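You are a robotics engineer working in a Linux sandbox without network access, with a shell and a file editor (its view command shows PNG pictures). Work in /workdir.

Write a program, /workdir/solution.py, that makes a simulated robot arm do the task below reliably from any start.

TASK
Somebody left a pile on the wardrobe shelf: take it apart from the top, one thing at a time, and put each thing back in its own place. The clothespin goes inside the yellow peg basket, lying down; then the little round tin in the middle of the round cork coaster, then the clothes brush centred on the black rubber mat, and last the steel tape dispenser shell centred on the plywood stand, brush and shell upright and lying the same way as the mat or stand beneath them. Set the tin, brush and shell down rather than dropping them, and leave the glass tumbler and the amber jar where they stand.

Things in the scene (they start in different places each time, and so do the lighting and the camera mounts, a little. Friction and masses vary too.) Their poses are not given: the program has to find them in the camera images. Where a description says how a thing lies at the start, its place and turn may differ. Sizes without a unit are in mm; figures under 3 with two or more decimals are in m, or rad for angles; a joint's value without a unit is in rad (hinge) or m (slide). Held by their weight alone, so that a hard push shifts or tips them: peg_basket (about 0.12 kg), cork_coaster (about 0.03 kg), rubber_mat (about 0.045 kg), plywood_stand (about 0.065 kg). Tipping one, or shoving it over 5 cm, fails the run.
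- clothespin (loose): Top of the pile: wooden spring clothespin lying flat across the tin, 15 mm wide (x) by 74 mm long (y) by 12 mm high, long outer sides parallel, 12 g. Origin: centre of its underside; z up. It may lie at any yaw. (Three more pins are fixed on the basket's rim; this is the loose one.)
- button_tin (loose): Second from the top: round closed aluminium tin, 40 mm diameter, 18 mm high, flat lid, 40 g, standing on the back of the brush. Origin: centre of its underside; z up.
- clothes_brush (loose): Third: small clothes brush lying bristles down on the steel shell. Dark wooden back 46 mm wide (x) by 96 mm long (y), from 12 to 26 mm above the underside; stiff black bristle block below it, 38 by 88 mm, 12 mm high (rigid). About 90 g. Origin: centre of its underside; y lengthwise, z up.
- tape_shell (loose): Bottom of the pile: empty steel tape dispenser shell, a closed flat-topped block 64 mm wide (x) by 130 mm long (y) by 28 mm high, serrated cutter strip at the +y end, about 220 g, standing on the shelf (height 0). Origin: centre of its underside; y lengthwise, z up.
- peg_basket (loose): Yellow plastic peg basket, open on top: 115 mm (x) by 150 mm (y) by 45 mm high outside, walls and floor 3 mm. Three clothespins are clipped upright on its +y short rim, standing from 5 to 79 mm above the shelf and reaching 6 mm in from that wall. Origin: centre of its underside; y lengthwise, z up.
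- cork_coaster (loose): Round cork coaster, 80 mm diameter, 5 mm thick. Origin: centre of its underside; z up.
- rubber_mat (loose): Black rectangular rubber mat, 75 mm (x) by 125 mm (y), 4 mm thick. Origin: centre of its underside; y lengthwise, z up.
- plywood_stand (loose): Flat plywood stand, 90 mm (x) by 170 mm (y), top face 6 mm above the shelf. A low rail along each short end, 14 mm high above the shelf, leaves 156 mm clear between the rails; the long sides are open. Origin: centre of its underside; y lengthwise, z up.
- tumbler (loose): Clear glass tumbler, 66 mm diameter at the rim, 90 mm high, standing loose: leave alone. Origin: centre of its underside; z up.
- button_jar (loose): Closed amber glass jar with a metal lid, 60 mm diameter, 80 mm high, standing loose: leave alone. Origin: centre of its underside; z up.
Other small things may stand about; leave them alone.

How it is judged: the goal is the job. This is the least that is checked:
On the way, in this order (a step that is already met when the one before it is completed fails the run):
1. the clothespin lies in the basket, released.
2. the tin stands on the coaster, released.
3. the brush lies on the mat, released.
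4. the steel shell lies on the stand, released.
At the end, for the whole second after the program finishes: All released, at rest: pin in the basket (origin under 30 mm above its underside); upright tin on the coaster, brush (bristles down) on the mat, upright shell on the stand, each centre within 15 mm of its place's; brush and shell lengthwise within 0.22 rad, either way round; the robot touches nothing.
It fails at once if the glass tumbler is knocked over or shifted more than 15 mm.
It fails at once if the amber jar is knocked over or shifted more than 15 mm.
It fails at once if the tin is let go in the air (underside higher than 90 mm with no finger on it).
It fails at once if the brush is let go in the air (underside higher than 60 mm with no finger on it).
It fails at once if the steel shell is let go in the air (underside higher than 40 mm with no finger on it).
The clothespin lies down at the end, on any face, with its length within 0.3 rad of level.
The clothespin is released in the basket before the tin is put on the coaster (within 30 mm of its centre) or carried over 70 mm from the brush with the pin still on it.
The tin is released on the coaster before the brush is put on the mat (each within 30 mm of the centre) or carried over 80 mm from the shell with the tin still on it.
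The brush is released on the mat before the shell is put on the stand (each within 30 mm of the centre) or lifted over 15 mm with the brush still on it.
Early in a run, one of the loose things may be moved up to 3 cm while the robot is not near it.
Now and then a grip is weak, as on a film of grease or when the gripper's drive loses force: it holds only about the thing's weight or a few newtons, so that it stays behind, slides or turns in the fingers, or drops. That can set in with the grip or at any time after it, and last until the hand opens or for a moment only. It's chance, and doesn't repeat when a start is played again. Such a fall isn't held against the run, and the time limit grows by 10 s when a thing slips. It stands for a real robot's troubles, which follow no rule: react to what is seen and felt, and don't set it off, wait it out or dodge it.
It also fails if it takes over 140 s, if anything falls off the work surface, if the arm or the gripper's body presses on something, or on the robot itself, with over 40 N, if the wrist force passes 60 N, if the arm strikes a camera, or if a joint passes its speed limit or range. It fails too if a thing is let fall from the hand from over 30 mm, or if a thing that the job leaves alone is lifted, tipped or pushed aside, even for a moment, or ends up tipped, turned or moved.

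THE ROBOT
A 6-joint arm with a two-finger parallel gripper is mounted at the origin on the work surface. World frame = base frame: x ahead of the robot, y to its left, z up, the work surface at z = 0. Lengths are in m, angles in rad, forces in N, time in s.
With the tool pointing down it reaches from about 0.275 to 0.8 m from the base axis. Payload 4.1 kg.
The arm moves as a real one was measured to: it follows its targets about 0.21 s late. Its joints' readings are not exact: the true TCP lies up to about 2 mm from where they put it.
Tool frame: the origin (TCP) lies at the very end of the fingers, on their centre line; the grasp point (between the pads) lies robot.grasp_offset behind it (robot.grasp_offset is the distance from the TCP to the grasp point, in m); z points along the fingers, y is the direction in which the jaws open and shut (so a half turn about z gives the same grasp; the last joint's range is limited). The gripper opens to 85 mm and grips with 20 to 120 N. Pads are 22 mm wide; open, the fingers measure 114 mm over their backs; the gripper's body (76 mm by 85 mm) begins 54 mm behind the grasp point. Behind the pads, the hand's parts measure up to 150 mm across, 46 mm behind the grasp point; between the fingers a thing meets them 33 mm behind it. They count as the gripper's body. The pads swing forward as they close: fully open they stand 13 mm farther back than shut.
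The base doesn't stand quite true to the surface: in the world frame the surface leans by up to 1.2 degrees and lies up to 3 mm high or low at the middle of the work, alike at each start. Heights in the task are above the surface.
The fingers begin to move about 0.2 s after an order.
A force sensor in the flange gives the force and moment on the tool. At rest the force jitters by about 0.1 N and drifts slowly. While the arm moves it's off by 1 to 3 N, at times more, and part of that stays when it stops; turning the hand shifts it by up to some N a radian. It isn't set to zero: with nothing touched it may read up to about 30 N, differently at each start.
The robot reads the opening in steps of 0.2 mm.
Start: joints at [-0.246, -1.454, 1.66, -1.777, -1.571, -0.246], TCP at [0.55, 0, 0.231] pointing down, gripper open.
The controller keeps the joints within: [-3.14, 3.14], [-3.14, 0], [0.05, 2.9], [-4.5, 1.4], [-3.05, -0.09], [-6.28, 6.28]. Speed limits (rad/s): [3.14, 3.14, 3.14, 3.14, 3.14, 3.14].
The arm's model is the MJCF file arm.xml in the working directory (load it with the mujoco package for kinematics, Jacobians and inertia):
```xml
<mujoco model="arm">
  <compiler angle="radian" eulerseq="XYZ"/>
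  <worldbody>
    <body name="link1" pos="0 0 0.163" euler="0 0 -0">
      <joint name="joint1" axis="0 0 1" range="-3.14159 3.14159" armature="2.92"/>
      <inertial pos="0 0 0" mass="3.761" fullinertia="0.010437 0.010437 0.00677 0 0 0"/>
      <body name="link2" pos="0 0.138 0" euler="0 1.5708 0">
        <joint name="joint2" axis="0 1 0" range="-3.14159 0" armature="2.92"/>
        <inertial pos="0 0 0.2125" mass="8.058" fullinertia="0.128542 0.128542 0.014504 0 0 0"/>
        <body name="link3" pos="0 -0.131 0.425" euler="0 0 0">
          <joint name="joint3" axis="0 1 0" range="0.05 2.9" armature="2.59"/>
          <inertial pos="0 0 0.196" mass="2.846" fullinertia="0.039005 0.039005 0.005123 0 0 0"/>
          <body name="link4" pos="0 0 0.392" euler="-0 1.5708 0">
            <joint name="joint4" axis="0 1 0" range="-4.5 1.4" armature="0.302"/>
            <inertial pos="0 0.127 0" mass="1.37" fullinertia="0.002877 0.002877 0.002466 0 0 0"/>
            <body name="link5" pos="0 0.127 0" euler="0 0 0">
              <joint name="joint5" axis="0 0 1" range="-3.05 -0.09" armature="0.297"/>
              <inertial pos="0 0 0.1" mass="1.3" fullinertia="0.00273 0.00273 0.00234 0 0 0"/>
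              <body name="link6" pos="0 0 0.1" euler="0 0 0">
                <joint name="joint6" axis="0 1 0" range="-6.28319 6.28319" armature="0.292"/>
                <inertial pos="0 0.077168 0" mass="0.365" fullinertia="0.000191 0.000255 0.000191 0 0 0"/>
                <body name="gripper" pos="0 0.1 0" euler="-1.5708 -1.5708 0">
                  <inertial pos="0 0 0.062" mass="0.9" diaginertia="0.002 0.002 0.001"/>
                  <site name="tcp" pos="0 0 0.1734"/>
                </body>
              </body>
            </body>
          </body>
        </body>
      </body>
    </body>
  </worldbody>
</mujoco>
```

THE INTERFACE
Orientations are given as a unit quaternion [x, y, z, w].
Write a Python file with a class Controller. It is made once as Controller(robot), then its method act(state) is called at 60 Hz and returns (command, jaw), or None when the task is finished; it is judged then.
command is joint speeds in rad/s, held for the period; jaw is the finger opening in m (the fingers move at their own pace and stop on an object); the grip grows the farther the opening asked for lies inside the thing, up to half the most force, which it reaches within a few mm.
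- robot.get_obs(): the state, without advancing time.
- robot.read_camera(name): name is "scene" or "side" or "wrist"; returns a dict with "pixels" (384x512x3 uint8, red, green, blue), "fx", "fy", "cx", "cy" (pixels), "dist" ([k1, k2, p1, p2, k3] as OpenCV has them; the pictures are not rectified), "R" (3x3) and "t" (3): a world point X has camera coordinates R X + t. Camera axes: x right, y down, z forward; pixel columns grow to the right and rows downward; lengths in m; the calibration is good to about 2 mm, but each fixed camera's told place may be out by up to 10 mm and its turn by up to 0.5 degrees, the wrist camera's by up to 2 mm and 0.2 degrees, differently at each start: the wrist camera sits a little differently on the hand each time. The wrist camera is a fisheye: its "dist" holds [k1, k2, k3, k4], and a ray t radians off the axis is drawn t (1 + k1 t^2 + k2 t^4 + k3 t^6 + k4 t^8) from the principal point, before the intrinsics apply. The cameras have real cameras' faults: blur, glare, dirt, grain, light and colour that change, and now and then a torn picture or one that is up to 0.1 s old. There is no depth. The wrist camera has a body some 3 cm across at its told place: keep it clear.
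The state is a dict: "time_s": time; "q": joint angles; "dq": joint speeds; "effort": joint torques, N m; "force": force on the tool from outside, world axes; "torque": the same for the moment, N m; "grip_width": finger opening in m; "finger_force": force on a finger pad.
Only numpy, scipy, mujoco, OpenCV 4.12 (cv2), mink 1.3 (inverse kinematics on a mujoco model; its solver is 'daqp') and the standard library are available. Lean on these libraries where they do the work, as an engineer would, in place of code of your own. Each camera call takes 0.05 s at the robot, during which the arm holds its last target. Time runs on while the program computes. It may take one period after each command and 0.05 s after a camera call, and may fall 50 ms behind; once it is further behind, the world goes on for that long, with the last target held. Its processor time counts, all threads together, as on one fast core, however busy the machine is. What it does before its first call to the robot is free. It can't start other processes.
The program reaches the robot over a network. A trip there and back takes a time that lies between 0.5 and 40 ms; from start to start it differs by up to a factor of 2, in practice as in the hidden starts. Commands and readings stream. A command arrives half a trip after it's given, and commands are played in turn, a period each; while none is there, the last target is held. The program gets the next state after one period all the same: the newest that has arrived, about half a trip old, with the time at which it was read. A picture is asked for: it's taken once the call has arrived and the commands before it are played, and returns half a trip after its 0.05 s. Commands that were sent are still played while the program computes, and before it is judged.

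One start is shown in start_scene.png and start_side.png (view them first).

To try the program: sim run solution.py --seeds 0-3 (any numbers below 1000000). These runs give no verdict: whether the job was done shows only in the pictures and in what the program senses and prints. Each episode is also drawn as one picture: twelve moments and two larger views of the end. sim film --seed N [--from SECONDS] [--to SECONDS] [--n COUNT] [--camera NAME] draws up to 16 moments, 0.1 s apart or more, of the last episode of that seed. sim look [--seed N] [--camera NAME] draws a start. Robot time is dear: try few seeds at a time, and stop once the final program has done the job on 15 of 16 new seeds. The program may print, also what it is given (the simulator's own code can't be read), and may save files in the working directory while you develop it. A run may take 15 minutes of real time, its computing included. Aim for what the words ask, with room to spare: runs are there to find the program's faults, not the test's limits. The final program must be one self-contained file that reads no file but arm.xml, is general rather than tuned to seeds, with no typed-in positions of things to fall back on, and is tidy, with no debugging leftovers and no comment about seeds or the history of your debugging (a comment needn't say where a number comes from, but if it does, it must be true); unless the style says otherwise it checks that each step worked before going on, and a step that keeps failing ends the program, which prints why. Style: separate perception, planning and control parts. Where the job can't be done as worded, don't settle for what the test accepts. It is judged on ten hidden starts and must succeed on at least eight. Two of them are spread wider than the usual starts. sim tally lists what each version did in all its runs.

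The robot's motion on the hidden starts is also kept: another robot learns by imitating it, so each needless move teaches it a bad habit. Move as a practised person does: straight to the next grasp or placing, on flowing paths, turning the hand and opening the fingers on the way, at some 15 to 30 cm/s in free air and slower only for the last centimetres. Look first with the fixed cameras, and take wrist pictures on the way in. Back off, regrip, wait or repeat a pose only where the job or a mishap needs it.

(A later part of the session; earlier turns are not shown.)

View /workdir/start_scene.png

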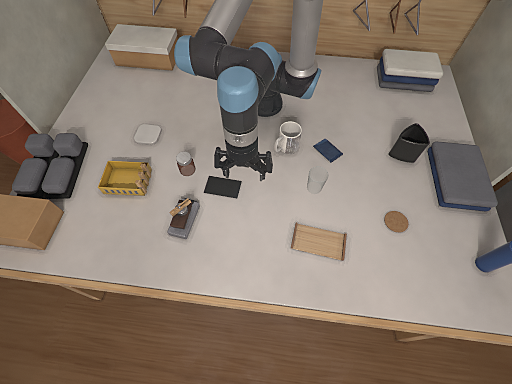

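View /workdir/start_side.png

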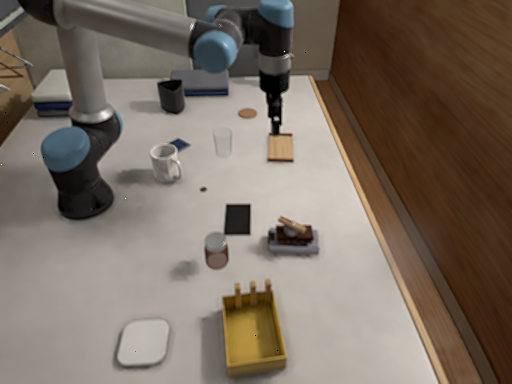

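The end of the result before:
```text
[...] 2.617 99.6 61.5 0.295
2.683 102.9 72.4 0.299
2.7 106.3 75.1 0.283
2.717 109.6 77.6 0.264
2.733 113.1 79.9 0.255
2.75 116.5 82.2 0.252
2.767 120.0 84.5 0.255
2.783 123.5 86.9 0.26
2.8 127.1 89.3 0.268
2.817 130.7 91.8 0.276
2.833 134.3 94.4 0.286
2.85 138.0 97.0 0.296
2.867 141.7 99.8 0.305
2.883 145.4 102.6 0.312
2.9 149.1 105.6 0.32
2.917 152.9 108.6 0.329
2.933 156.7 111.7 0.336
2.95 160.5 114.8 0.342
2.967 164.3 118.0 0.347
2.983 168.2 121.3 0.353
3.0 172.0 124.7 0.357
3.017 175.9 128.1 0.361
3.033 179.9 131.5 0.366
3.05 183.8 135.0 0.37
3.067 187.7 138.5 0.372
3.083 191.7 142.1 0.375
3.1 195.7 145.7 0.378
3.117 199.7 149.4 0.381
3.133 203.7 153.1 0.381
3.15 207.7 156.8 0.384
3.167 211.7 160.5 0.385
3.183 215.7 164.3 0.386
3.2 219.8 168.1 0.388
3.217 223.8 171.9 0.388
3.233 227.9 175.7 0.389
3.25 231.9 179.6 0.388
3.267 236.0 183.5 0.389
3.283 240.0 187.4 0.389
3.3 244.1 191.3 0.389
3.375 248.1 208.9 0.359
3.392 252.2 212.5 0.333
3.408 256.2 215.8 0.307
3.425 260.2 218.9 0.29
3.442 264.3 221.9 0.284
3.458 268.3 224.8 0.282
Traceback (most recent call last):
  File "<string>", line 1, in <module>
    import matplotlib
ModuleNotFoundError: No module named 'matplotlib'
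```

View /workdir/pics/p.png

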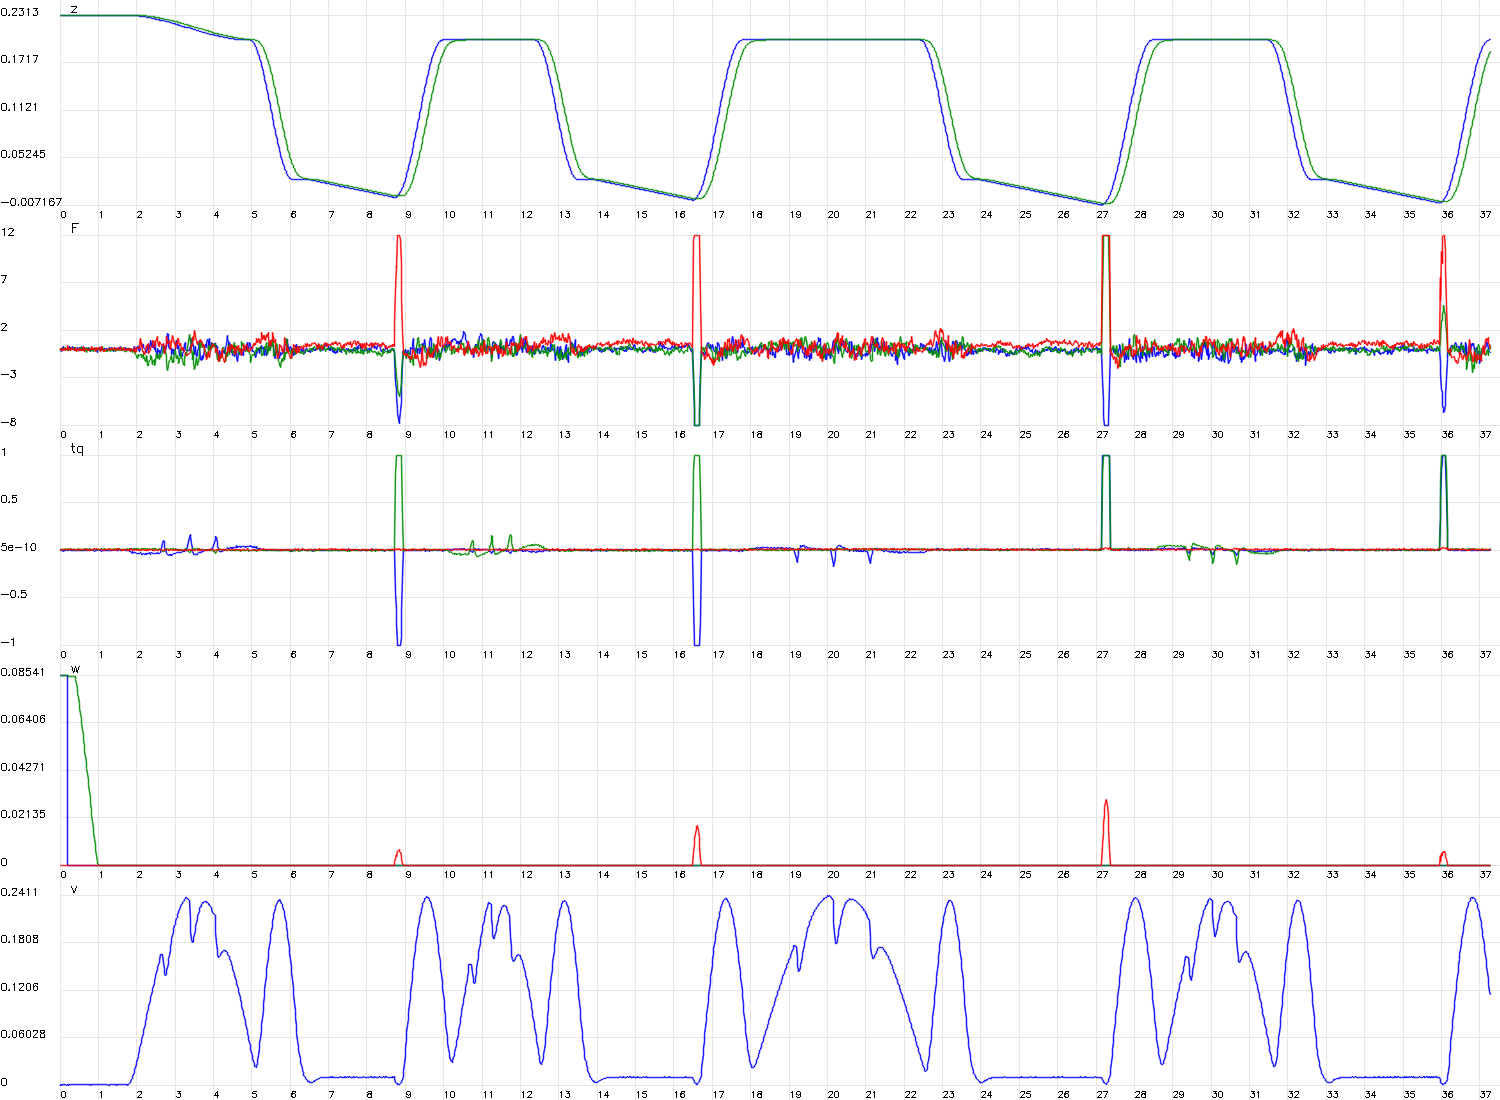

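```bash
cd /workdir; python - <<'E'
import numpy as np,pickle,cv2
A=np.array([[.62,.48,1],[.28,.4,1],[.25,-.3,1],[.68,-.42,1]]);z=np.array([4.45,1.1,-4.97,-2.45])
c=np.linalg.lstsq(A,z,rcond=None)[0];print(c,A@c-z)
T=[]
for s,(u,v) in {1:(320,170),2:(100,160),3:(410,90),4:(100,90),7:(170,220),12:(320,140),9:(300,190),10:(330,150)}.items():
    im=pickle.load(open('data/s%d.pkl'%s,'rb'))['wrist'][0]['pixels'][:,:,::-1]
    T.append(cv2.resize(cv2.getRectSubPix(np.ascontiguousarray(im),(160,160),(u,v)),None,fx=2.5,fy=2.5,interpolation=cv2.INTER_CUBIC))
cv2.imwrite('pics/p.png',np.vstack([np.hstack(T[:4]),np.hstack(T[4:])]))
E
```

View /workdir/pics/p.png

```text
[ 8.06567232  8.25029101 -4.48755673] [ 0.02329979 -0.02905207  0.02377405 -0.01802177]
```

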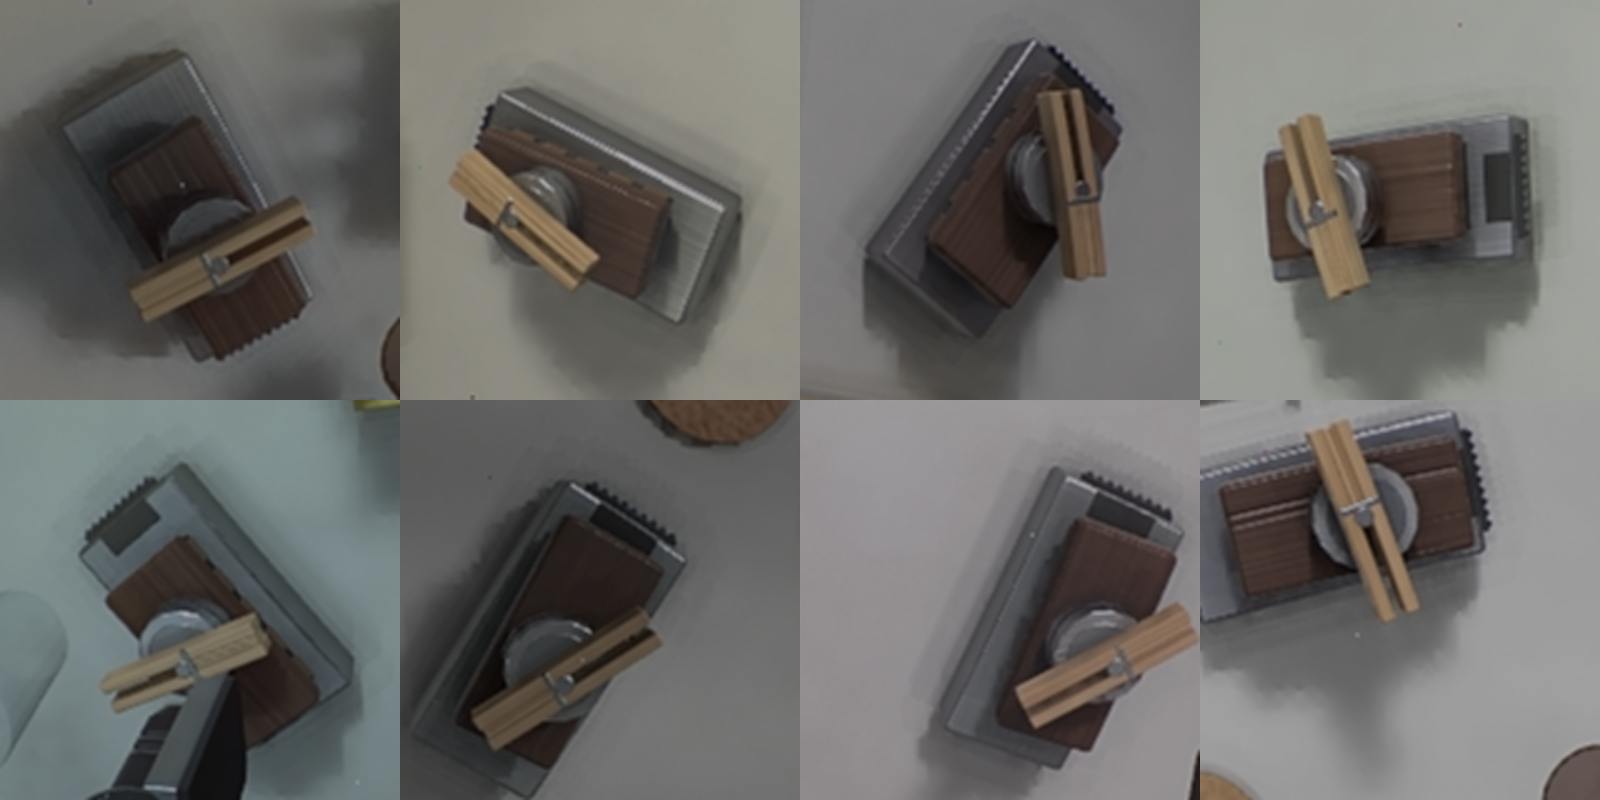

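```bash
cd /workdir; cat > dev/p1_head.py <<'E'
"""Takes the pile apart from the top and puts each thing in its own place.

Parts: the models of the things and the robot, perception (View, Percept, Scene),
planning (grasp turns and routes), control (Arm), and the job that ties them together.

Positions are in the shelf frame: the base frame, levelled so that the shelf is z = 0.
A pose is (x, y, yaw), where yaw is the direction of a thing's long axis.
"""
from dataclasses import dataclass
from functools import cached_property, lru_cache

import cv2
import mink
import mujoco
import numpy as np
from scipy import ndimage
from scipy.spatial.transform import Rotation

cv2.setNumThreads(1)

# ------------------------------------------------------------------------ models

DT = 1 / 60

# The shelf in the base frame, z = a x + b y + c, measured by touching it with the fingertips.
SHELF_PLANE = (0.00807, 0.00825, -0.00449)


def shelf_frame():
    """The 4x4 transform from the shelf frame to the base frame."""
    a, b, c = SHELF_PLANE
    frame = np.eye(4)
    frame[:3, :3] = Rotation.from_rotvec([b, -a, 0]).as_matrix()
    frame[2, 3] = c
    return frame


SHELF = shelf_frame()


@dataclass(frozen=True)
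class Shape:
    """A thing as an upright prism: a disc, or a rectangle with its length along x."""
    length: float
    width: float
    top: float
    colour: str
    bottom: float = 0.0
    round: bool = False

    def outline(self, count=48):
        """Points around the footprint, and their outward normals."""
        if self.round:
            angles = np.arange(count) * 2 * np.pi / count
            normals = np.c_[np.cos(angles), np.sin(angles)]
            return normals * self.width / 2, normals
        half = np.array([self.length, self.width]) / 2
        points, normals = [], []
        for normal in np.array([[1., 0], [0, 1], [-1, 0], [0, -1]]):
            along = np.abs(normal[::-1])
            n = count // 3 if along[0] else count // 6
            points.append((normal + np.linspace(-0.88, 0.88, n)[:, None] * along) * half)
            normals.append(np.tile(normal, (n, 1)))
        return np.vstack(points), np.vstack(normals)

    def corners(self):
        """3D points whose convex hull is the prism."""
        if self.round:
            ring = self.outline(12)[0]
        else:
            ring = np.array([[1, 1], [1, -1], [-1, -1], [-1, 1]]) * [self.length / 2, self.width / 2]
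        return np.vstack([np.c_[ring, np.full(len(ring), z)] for z in (0, self.top)])

    def distance(self, pose, points):
        """Distance from the footprint at `pose` to points on the shelf; negative inside."""
        local = (np.asarray(points)[..., :2] - pose[:2]) @ turn(pose[2])[:2, :2]
        if self.round:
            return np.linalg.norm(local, axis=-1) - self.width / 2
        out = np.abs(local) - [self.length / 2, self.width / 2]
        return np.linalg.norm(np.maximum(out, 0), axis=-1) + np.minimum(out.max(axis=-1), 0)


SHAPES = {
    'pin': Shape(0.074, 0.015, 0.012, 'light wood'),
    'tin': Shape(0.040, 0.040, 0.018, 'metal', round=True),
    'brush': Shape(0.096, 0.046, 0.026, 'dark wood', bottom=0.012),
    'shell': Shape(0.130, 0.064, 0.028, 'steel'),
    'basket': Shape(0.150, 0.115, 0.045, 'yellow'),
    'coaster': Shape(0.080, 0.080, 0.005, 'cork', round=True),
    'mat': Shape(0.125, 0.075, 0.004, 'black'),
    'stand': Shape(0.170, 0.090, 0.008, 'light wood'),
    'jar': Shape(0.060, 0.060, 0.080, 'amber', round=True),
    'tumbler': Shape(0.066, 0.066, 0.090, 'glass', round=True),
}
PLACES = {'pin': 'basket', 'tin': 'coaster', 'brush': 'mat', 'shell': 'stand'}
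# Height of the face that carries a thing, above the underside of what it lies on.
SEATS = {'basket': 0.003, 'coaster': 0.005, 'mat': 0.004, 'stand': 0.006,
         'shell': 0.028, 'brush': 0.026, 'tin': 0.018}


def turn(yaw):
    c, s = np.cos(yaw), np.sin(yaw)
    return np.array([[c, -s, 0], [s, c, 0], [0, 0, 1.]])


def wrap(angle, period=np.pi):
    """The angle nearest to zero that differs from `angle` by whole periods."""
    return (angle + period / 2) % period - period / 2


def ramp(value, low, high):
    return np.clip((value - low) / (high - low), 0, 1)


def pad_setback(width):
    """How far the fingertips stand behind the TCP: the pads swing on a link."""
    return max(0.0, 0.0572 - np.sqrt(0.0575 ** 2 - (width / 2 - 0.0055) ** 2))


def hand_hulls(width):
    """Convex pieces of the hand at a given opening, as points in the tool frame."""
    tip, inner = -pad_setback(width), width / 2

    def piece(half_depth, profile):
        return np.array([[x, y, z] for x in (-half_depth, half_depth) for y, z in profile])

    hulls = [piece(0.038, [(y, z) for y in (-0.043, 0.043) for z in (-0.085, -0.11)])]
    for side in (-1, 1):
        pad = [(inner, tip), (inner + 0.009, tip), (inner + 0.016, tip - 0.04), (inner, tip - 0.04)]
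        links = [(inner, tip - 0.04), (inner + 0.016, tip - 0.04), (inner + 0.034, tip - 0.05),
                 (0.07, -0.1), (0.005, -0.1)]
        hulls.append(piece(0.012, [(side * y, z) for y, z in pad]))
        hulls.append(piece(0.020, [(side * y, z) for y, z in links]))
    return hulls


class Kinematics:
    """The arm's model, seen from the shelf frame."""

    def __init__(self):
        self.model = mujoco.MjModel.from_xml_path('arm.xml')
        self.data = mujoco.MjData(self.model)
        self.from_base = np.linalg.inv(SHELF)

    def tool(self, q):
        """The 4x4 pose of the tool frame."""
        self.data.qpos[:] = q
        mujoco.mj_kinematics(self.model, self.data)
        pose = np.eye(4)
        pose[:3, :3] = self.data.site('tcp').xmat.reshape(3, 3)
        pose[:3, 3] = self.data.site('tcp').xpos
        return self.from_base @ pose

    def arm_hulls(self, q):
        """Convex pieces that cover the links and the wrist, as points."""
        tool = self.tool(q)
        joints = list(transform(self.from_base, self.data.xpos[1:]))
        elbow = joints[2] + 0.131 * (self.from_base[:3, :3] @ self.data.xmat[2].reshape(3, 3)[:, 1])
        chain = [np.zeros(3), *joints[:2], elbow, *joints[2:], tool[:3, 3] - 0.11 * tool[:3, 2]]
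        radii = [0.08, 0.075, 0.07, 0.07, 0.06, 0.055, 0.055, 0.05, 0.04]
        ball = np.array([p for p in np.ndindex(3, 3, 3) if p != (1, 1, 1)]) - 1.0
        ball /= np.linalg.norm(ball, axis=1, keepdims=True)
        return [np.vstack([a + r * ball, b + r * ball]) for a, b, r in zip(chain, chain[1:], radii)]


def transform(frame, points):
    return points @ frame[:3, :3].T + frame[:3, 3]


E
cat > dev/p2_view.py <<'E'
# -------------------------------------------------------------------- perception

@lru_cache(maxsize=None)
def rectifier(fisheye, fx, fy, cx, cy, dist):
    """Pinhole intrinsics, and the maps that redraw a camera's picture for them."""
    told = np.array([[fx, 0, cx], [0, fy, cy], [0, 0, 1]])
    size = (624, 448) if fisheye else (512, 384)
    pinhole = told.copy()
    pinhole[:2, 2] += (np.array(size) - (512, 384)) / 2
    build = cv2.fisheye.initUndistortRectifyMap if fisheye else cv2.initUndistortRectifyMap
    maps = build(told, np.array(dist), np.eye(3), pinhole, size, cv2.CV_16SC2)
    covered = cv2.remap(np.full((384, 512), 255, np.uint8), *maps, cv2.INTER_LINEAR) == 255
    return pinhole, maps, covered.astype(np.uint8)


def colour_likeness(colour, picture):
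    """How well each pixel of a picture (white = the shelf) suits a material, 0 to 1."""
    r, g, b = cv2.split(picture)
    light = (r + g + b) / 3
    warm = (r - b) / (r + b + 0.15)
    red = (r - g) / (r + g + 0.15)
    if colour == 'yellow':
        return ramp(warm - 2.2 * red, 0.04, 0.25)
    if colour == 'light wood':
        return ramp(warm, 0.04, 0.16) * ramp(light, 0.3, 0.5) * ramp(warm - 2.2 * red, 0.3, 0.15)
    if colour == 'cork':
        return ramp(red, 0.02, 0.1) * ramp(light, 0.3, 0.5)
    if colour == 'black':
        return ramp(light, 0.9, 0.35) * ramp(r - b, 0.3, 0.15)
    if colour == 'dark wood':
        return ramp(red, 0.01, 0.07) * ramp(light, 0.8, 0.55)
    if colour == 'amber':
        return ramp(red, 0.01, 0.08)
    if colour == 'metal':
        return ramp(warm, 0.12, 0.04) * ramp(light, 0.2, 0.45)
    if colour == 'steel':
        return ramp(light, 0.95, 0.65) * ramp(warm, 0.14, 0.05)
    return ramp(np.abs(light - 1), 0.01, 0.08) * ramp(np.abs(warm), 0.08, 0.03) * ramp(light, 0.6, 0.8)


class View:
    """One picture, rectified and divided by the shelf's own colour, with its camera."""

    def __init__(self, shot, fisheye, hidden):
        """`hidden`: convex point sets in the shelf frame that block the view."""
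        pinhole, maps, covered = rectifier(fisheye, shot['fx'], shot['fy'], shot['cx'], shot['cy'],
                                           tuple(shot['dist']))
        extrinsic = np.c_[shot['R'], shot['t']] @ SHELF
        self.eye = -extrinsic[:, :3].T @ extrinsic[:, 3]
        self.focal = pinhole[0, 0]
        self.matrix = pinhole @ extrinsic
        blocked = 1 - covered
        for hull in hidden:
            pixels = self.project(hull).round().astype(np.int32)
            cv2.fillConvexPoly(blocked, cv2.convexHull(pixels), 1)
        self.clear = 1 - cv2.dilate(blocked, np.ones((7, 7), np.uint8))
        picture = cv2.remap(shot['pixels'], *maps, cv2.INTER_LINEAR).astype(np.float32)
        self.pyramid = [picture / self._shelf_colour(picture)]
        self.masks = [self.clear.astype(np.float32)]
        for _ in range(3):
            self.pyramid.append(cv2.pyrDown(self.pyramid[-1]))
            self.masks.append(cv2.pyrDown(self.masks[-1]))
        self.cache = {}

    def project(self, points):
        image = points @ self.matrix[:, :3].T + self.matrix[:, 3]
        return image[..., :2] / np.maximum(image[..., 2:], 0.01)

    def _shelf_colour(self, picture, step=16):
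        """The bare shelf's colour at each pixel: a robust quadratic fit over the work area."""
        small = cv2.resize(picture, None, fx=1 / step, fy=1 / step, interpolation=cv2.INTER_AREA)
        rows, cols = np.indices(small.shape[:2]).reshape(2, -1)
        u, v = (cols + 0.5) * step, (rows + 0.5) * step
        ground = np.c_[u, v, np.ones_like(u)] @ np.linalg.inv(self.matrix[:, [0, 1, 3]]).T
        usable = in_work_area(ground[:, :2] / ground[:, 2:], 0.05)
        usable &= cv2.erode(self.clear, np.ones((step, step), np.uint8))[v.astype(int), u.astype(int)] > 0
        if usable.sum() < 20:
            usable[:] = True
        logs = np.log(small.reshape(-1, 3) + 2)
        u, v = [(w - w[usable].mean()) / (2 * w[usable].std()) for w in (u, v)]
        terms = np.c_[np.ones_like(u), u, v, u * u, u * v, v * v]
        light, spread = logs.mean(axis=1), np.ptp(logs, axis=1)
        plain = usable & (spread <= np.percentile(spread[usable], 60))
        fit = np.tile(np.median(logs[plain & (light >= np.median(light[plain]))], axis=0), (len(u), 1))
        for tolerance in (0.2, 0.12, 0.08):
            error = logs - fit
            misfit = np.abs(error.mean(axis=1)) + 2 * np.ptp(error, axis=1)
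            weighted = terms.T * usable / (1 + (misfit / tolerance) ** 4)
            fit = terms @ np.linalg.solve(weighted @ terms + np.diag([1e-6] + [0.5] * 5), weighted @ logs)
        fit = np.clip(fit, fit[usable].min(axis=0), fit[usable].max(axis=0))
        return cv2.resize(np.exp(fit).reshape(small.shape).astype(np.float32), picture.shape[1::-1])

    def edges(self, level):
        """Edge strength times (cos, sin) of twice the edge normal's angle, per pixel."""
        if level not in self.cache:
            picture = cv2.sqrt(cv2.GaussianBlur(self.pyramid[level], (5, 5), 0.8) + 0.02)
            dx = cv2.Sobel(picture, -1, 1, 0, scale=1 / 8)
            dy = cv2.Sobel(picture, -1, 0, 1, scale=1 / 8)
            xx, yy, xy = (cv2.transform(m, np.full((1, 3), 1 / 3)) for m in (dx * dx, dy * dy, dx * dy))
            energy = xx + yy
            noise = np.median(energy[::4, ::4][self.masks[level][::4, ::4] > 0.5])
            gain = self.masks[level] / (np.sqrt(energy + 1e-12) * (np.sqrt(energy) + 0.012 + 2 * np.sqrt(noise)))
            self.cache[level] = cv2.merge([(xx - yy) * gain, 2 * xy * gain])
        return self.cache[level]

    def colour(self, colour, level):
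        """Likeness to a material, from -1 to 1; 0 where the view is blocked."""
        if (colour, level) not in self.cache:
            likeness = colour_likeness(colour, self.pyramid[level])
            self.cache[colour, level] = (2 * likeness - 1) * self.masks[level]
        return self.cache[colour, level]

    def sample(self, image, level, points, shifts):
        """Values of a pyramid image at each point (columns) moved by each shift (rows)."""
        a = (points @ self.matrix[:, :3].T + self.matrix[:, 3]).T.astype(np.float32)
        b = (shifts @ self.matrix[:, :3].T).T.astype(np.float32)
        depth = np.maximum(a[2] + b[2][:, None], 0.01) * 2 ** level
        return cv2.remap(image, (a[0] + b[0][:, None]) / depth, (a[1] + b[1][:, None]) / depth,
                         cv2.INTER_LINEAR)

    def pixel_size(self, point):
        return np.linalg.norm(point - self.eye) / self.focal

    def seen_share(self, shape, origin, rotation):
        """The share of a shape's upper outline that is in clear view."""
        points = template(shape)[0] @ rotation.T + origin
        return float(self.sample(self.masks[0], 0, points, np.zeros((1, 3))).mean())

    def match(self, shape, origin, rotation, shifts, step):
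        """How well the picture shows `shape` there, for each shift. `step` sets the blur."""
        pixel = self.pixel_size(origin)
        level = int(np.clip(np.ceil(np.log2(step / pixel / 2.5)), 0, 3))
        top, bottom, normals, inner = (p @ rotation.T for p in template(shape))
        top, bottom, inner = top + origin, bottom + origin, inner + origin
        facing = np.einsum('ij,ij->i', normals, self.eye - top) > 0

        points = np.vstack([top, bottom[facing]])
        tangents = np.cross(rotation[:, 2], np.vstack([normals, normals[facing]]))
        du, dv = (self.project(points + 1e-3 * tangents) - self.project(points)).T
        weights = np.r_[np.where(facing, 0.5, 1.0), np.full(facing.sum(), 0.5)] / len(top)
        expected = np.c_[dv * dv - du * du, -2 * du * dv] * (weights / (du * du + dv * dv + 1e-12))[:, None]
        found = self.sample(self.edges(level), level, points, shifts).reshape(len(shifts), -1)
        edge_score = found @ expected.ravel().astype(np.float32)

        silhouette = np.where(facing[:, None], bottom, top)
        margin = normals * max(0.002, 1.2 * pixel * 2 ** level)
        points = np.vstack([silhouette - margin, silhouette + margin, inner])
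        weights = np.r_[np.full(len(top), 0.15 / len(top)), np.full(len(top), -0.3 / len(top)),
                        np.full(len(inner), 0.15 / len(inner))].astype(np.float32)
        colour_level = max(level, int(pixel < 0.0012))
        found = self.sample(self.colour(shape.colour, colour_level), colour_level, points, shifts)
        return edge_score + found @ weights


@lru_cache(maxsize=None)
def template(shape):
    """A shape's upper and lower outline, the outline's normals and points on its top face."""
    ring, normals = shape.outline()

    def at(points, z):
        return np.c_[points, np.full(len(points), z)]

    inner = np.vstack([0.3 * ring[::6], 0.65 * ring[1::3]])
    return at(ring, shape.top), at(ring, shape.bottom), at(normals, 0), at(inner, shape.top)


def in_work_area(points, margin=0.0):
    """Whether points on the shelf are within the arm's reach, in front of it."""
    radius = np.linalg.norm(points, axis=-1)
    return (radius > 0.275 - margin) & (radius < 0.8 + margin) & (points[..., 0] > 0.2 - margin)


def disc_grid(radius, step):
    """Horizontal shifts on a grid, out to `radius`."""
    n = int(np.ceil(radius / step - 1e-9))
    grid = np.mgrid[-n:n + 1, -n:n + 1, 0:1].reshape(3, -1).T
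    return step * grid[np.linalg.norm(grid, axis=1) <= n + 0.5]


@dataclass
class Fit:
    pose: np.ndarray
    score: float
    seen: float

    @property
    def quality(self):
        """The score that a full view as good as the visible part would have had."""
        return self.score / max(self.seen, 0.25)


def fit_shape(view, shape, guess, base, reach, swing):
    """The best pose for a shape standing at height `base`, within `reach` and `swing` of a guess."""
    pixel = view.pixel_size(np.r_[guess[:2], base])
    finest = max(0.0004, 0.4 * pixel)
    step = max(min(reach / 4, shape.width / 4, 0.008), finest)
    lever = 0.4 * shape.length

    def search(centre, reach, swing, step):
        shifts = disc_grid(reach, step)
        count = 0 if shape.round else int(np.ceil(swing * lever / step - 1e-9))
        origin = np.r_[centre[:2], base]
        results = []
        for yaw in centre[2] + np.arange(-count, count + 1) * step / lever:
            scores = view.match(shape, origin, turn(yaw), shifts, step)
            best = scores.argmax()
            results.append((scores[best], np.r_[centre[:2] + shifts[best, :2], yaw]))
        return sorted(results, key=lambda result: -result[0])

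    results = search(np.asarray(guess, float), reach, swing, step)[:2]
    while step > finest * 1.01:
        coarse, step = step, max(step / 2.5, finest)
        results = [max((search(pose, 1.5 * coarse, 0.79 * coarse / lever, step)[0] for _, pose in results),
                       key=lambda result: result[0])]
    score, pose = results[0]
    return Fit(pose, float(score), view.seen_share(shape, np.r_[pose[:2], base], turn(pose[2])))


def colour_spots(view, shape, base, count):
    """The places in the work area that best suit a shape's colour and size."""
    step = 0.008
    grid = np.mgrid[0.1:0.9:step, -0.85:0.85:step].transpose(1, 2, 0)
    points = np.c_[grid.reshape(-1, 2), np.full(grid[..., 0].size, base + (shape.top + shape.bottom) / 2)]
    likeness = view.sample(view.colour(shape.colour, 0), 0, points, np.zeros((1, 3)))
    likeness += view.sample(view.masks[0], 0, points, np.zeros((1, 3)))
    likeness = likeness.reshape(grid.shape[:2])
    size = np.sqrt(shape.length * shape.width) / step
    blobs = ndimage.gaussian_filter(likeness, 0.3 * size) - ndimage.gaussian_filter(likeness, 0.7 * size)
    peaks = (blobs == ndimage.maximum_filter(blobs, 5)) & (blobs > 0.02) & in_work_area(grid)
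    return grid[peaks][np.argsort(-blobs[peaks])[:count]]


E
cat > dev/t1.py <<'E'
import pickle,time,sys
exec(open('dev/p1_head.py').read()+open('dev/p2_view.py').read())
K=Kinematics()
def views(d):
    st=d['st'];T=K.tool(st['q']);hand=[transform(T,h) for h in hand_hulls(st['grip_width'])]
    return {n:View(d[n][0],n=='wrist',hand+([] if n=='wrist' else K.arm_hulls(st['q']))) for n in('scene','side','wrist')}
def draw(im,v,shape,pose,base,col,txt='',k=1):
    p=v.project(template(shape)[0]@turn(pose[2]).T+np.r_[pose[:2],base])*k+(k-1)/2
    for a in p: cv2.circle(im,tuple(int(round(x)) for x in a),0 if k==1 else 1,col,-1)
    cv2.putText(im,txt,tuple(int(x) for x in p.max(0)),0,.35,col)
def show(v): 
    im=np.clip(v.pyramid[0][...,::-1]*190,0,255); im[v.clear==0]=im[v.clear==0]*.6+(60,0,0); return im.astype(np.uint8).copy()
BASE={'brush':.028,'pin':.072,'tin':.054}
if __name__=='__main__':
  ims={n:[] for n in('scene','side','wrist')}
  for s in range(24):
    d=pickle.load(open('data/s%d.pkl'%s,'rb'));t=time.process_time();V=views(d);t1=time.process_time()-t
    for n,v in V.items():
        im=show(v);o=''
        for name in('basket','coaster','mat','stand','brush','jar','tumbler'):
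            sh=SHAPES[name];b=BASE.get(name,0)
            F=sorted([fit_shape(v,sh,np.r_[p,0],b,.03,np.pi/2) for p in colour_spots(v,sh,b,4)],key=lambda f:-f.score)
            if F:
                draw(im,v,sh,F[0].pose,b,(0,0,255),name[:3]+'%.2f'%F[0].score)
                r=[f.score for f in F if np.linalg.norm(f.pose[:2]-F[0].pose[:2])>.04]
                o+=' %s %.2f/%.2f'%(name[:3],F[0].score,r[0] if r else 0)
        ims[n].append(im)
        if n=='scene':print(s,o)
    if s<2:print(t1,time.process_time()-t)
  for k in range(2):
    im=[i[70:320] for i in ims['scene'][12*k:12*k+12]];cv2.imwrite('pics/m%d.png'%k,np.vstack([np.hstack(im[3*j:3*j+3]) for j in range(4)]))
  im=ims['wrist'];cv2.imwrite('pics/m3.png',np.vstack([np.hstack(im[3*j:3*j+3]) for j in range(3)]))
  im=ims['side'];cv2.imwrite('pics/m2.png',np.vstack([np.hstack(im[3*j:3*j+3]) for j in range(3)]))
E
OMP_NUM_THREADS=1 python dev/t1.py
```

View /workdir/pics/m1.png

View /workdir/pics/m3.png

```text
0  bas 1.01/0.41 coa 0.81/0.44 mat 1.42/0.97 sta 1.09/0.54 bru 0.69/0.50 jar 0.56/0.43 tum 0.31/0.24
0.03422191000000008 0.7292366969999999
1  bas 1.11/0.41 coa 1.34/0.32 mat 1.48/0.95 sta 1.23/0.51 bru 0.64/0.62 jar 0.81/0.70 tum 0.46/0.41
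0.017282594999999956 0.714320946
2  bas 1.12/0.30 coa 1.39/0.54 mat 1.31/0.98 sta 0.90/0.69 bru 0.94/0.81 jar 0.81/0.61 tum 0.48/0.34
3  bas 0.91/0.35 coa 1.41/0.41 mat 0.98/0.51 sta 1.31/0.64 bru 1.01/0.74 jar 0.83/0.61 tum 0.33/0.31
4  bas 1.13/0.00 coa 1.39/0.49 mat 1.02/0.75 sta 1.20/0.68 bru 0.81/0.52 jar 0.80/0.58 tum 0.40/0.31
5  bas 0.88/0.40 coa 1.18/0.33 mat 1.40/0.94 sta 1.04/0.65 bru 0.63/0.60 jar 0.68/0.43 tum 0.34/0.26
6  bas 1.08/0.41 coa 1.21/0.44 mat 1.46/0.97 sta 1.06/0.58 bru 0.68/0.60 jar 0.72/0.65 tum 0.41/0.40
7  bas 1.12/0.00 coa 1.38/0.39 mat 1.48/0.99 sta 1.20/0.79 bru 0.64/0.47 jar 0.79/0.57 tum 0.40/0.38
8  bas 0.96/0.00 coa 1.37/0.52 mat 1.48/0.95 sta 1.13/0.55 bru 0.80/0.66 jar 0.79/0.57 tum 0.50/0.33
9  bas 0.97/0.40 coa 1.35/0.47 mat 1.48/1.02 sta 1.16/0.57 bru 0.88/0.66 jar 0.86/0.63 tum 0.43/0.26
10  bas 1.17/0.00 coa 1.08/0.34 mat 1.48/1.01 sta 1.23/0.56 bru 0.73/0.68 jar 0.65/0.58 tum 0.32/0.30
11  bas 1.18/0.00 coa 1.39/0.48 mat 1.49/1.03 sta 0.90/0.41 bru 0.83/0.54 jar 0.84/0.58 tum 0.53/0.33
12  bas 1.00/0.00 coa 1.36/0.46 mat 1.48/0.70 sta 1.10/0.67 bru 0.70/0.53 jar 0.86/0.68 tum 0.53/0.42
13  bas 1.10/0.00 coa 1.37/0.52 mat 1.47/0.96 sta 0.83/0.63 bru 0.77/0.70 jar 0.84/0.80 tum 0.50/0.39
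14  bas 0.96/0.36 coa 1.22/0.37 mat 1.40/0.90 sta 0.98/0.55 bru 0.72/0.60 jar 0.72/0.46 tum 0.34/0.25
15  bas 1.15/0.00 coa 1.37/0.46 mat 1.48/1.00 sta 1.28/0.51 bru 0.98/0.44 jar 0.80/0.77 tum 0.37/0.33
16  bas 0.76/0.39 coa 1.30/0.51 mat 1.28/0.61 sta 1.22/0.65 bru 0.78/0.48 jar 0.77/0.58 tum 0.29/0.28
17  bas 1.19/0.00 coa 1.39/0.39 mat 1.49/1.00 sta 1.06/0.65 bru 0.77/0.67 jar 0.78/0.71 tum 0.44/0.32
18  bas 1.13/0.00 coa 1.38/0.43 mat 1.46/1.00 sta 1.20/0.66 bru 0.83/0.75 jar 0.84/0.61 tum 0.52/0.41
19  bas 0.50/0.45 coa 1.34/0.48 mat 1.49/1.01 sta 1.23/0.54 bru 0.79/0.45 jar 0.80/0.56 tum 0.54/0.46
20  bas 1.12/0.38 coa 1.41/0.56 mat 1.26/0.99 sta 1.15/0.72 bru 0.72/0.54 jar 0.80/0.64 tum 0.57/0.32
21  coa 1.10/0.35 mat 0.88/0.78 sta 1.17/0.75 bru 0.54/0.54 jar 0.66/0.58 tum 0.38/0.31
22  bas 1.11/0.00 coa 1.40/0.51 mat 1.45/0.98 sta 1.14/0.55 bru 0.77/0.72 jar 0.81/0.61 tum 0.30/0.29
23  bas 1.17/0.46 coa 1.33/0.50 mat 1.49/1.00 sta 1.19/0.70 bru 0.81/0.47 jar 0.82/0.64 tum 0.53/0.44
```

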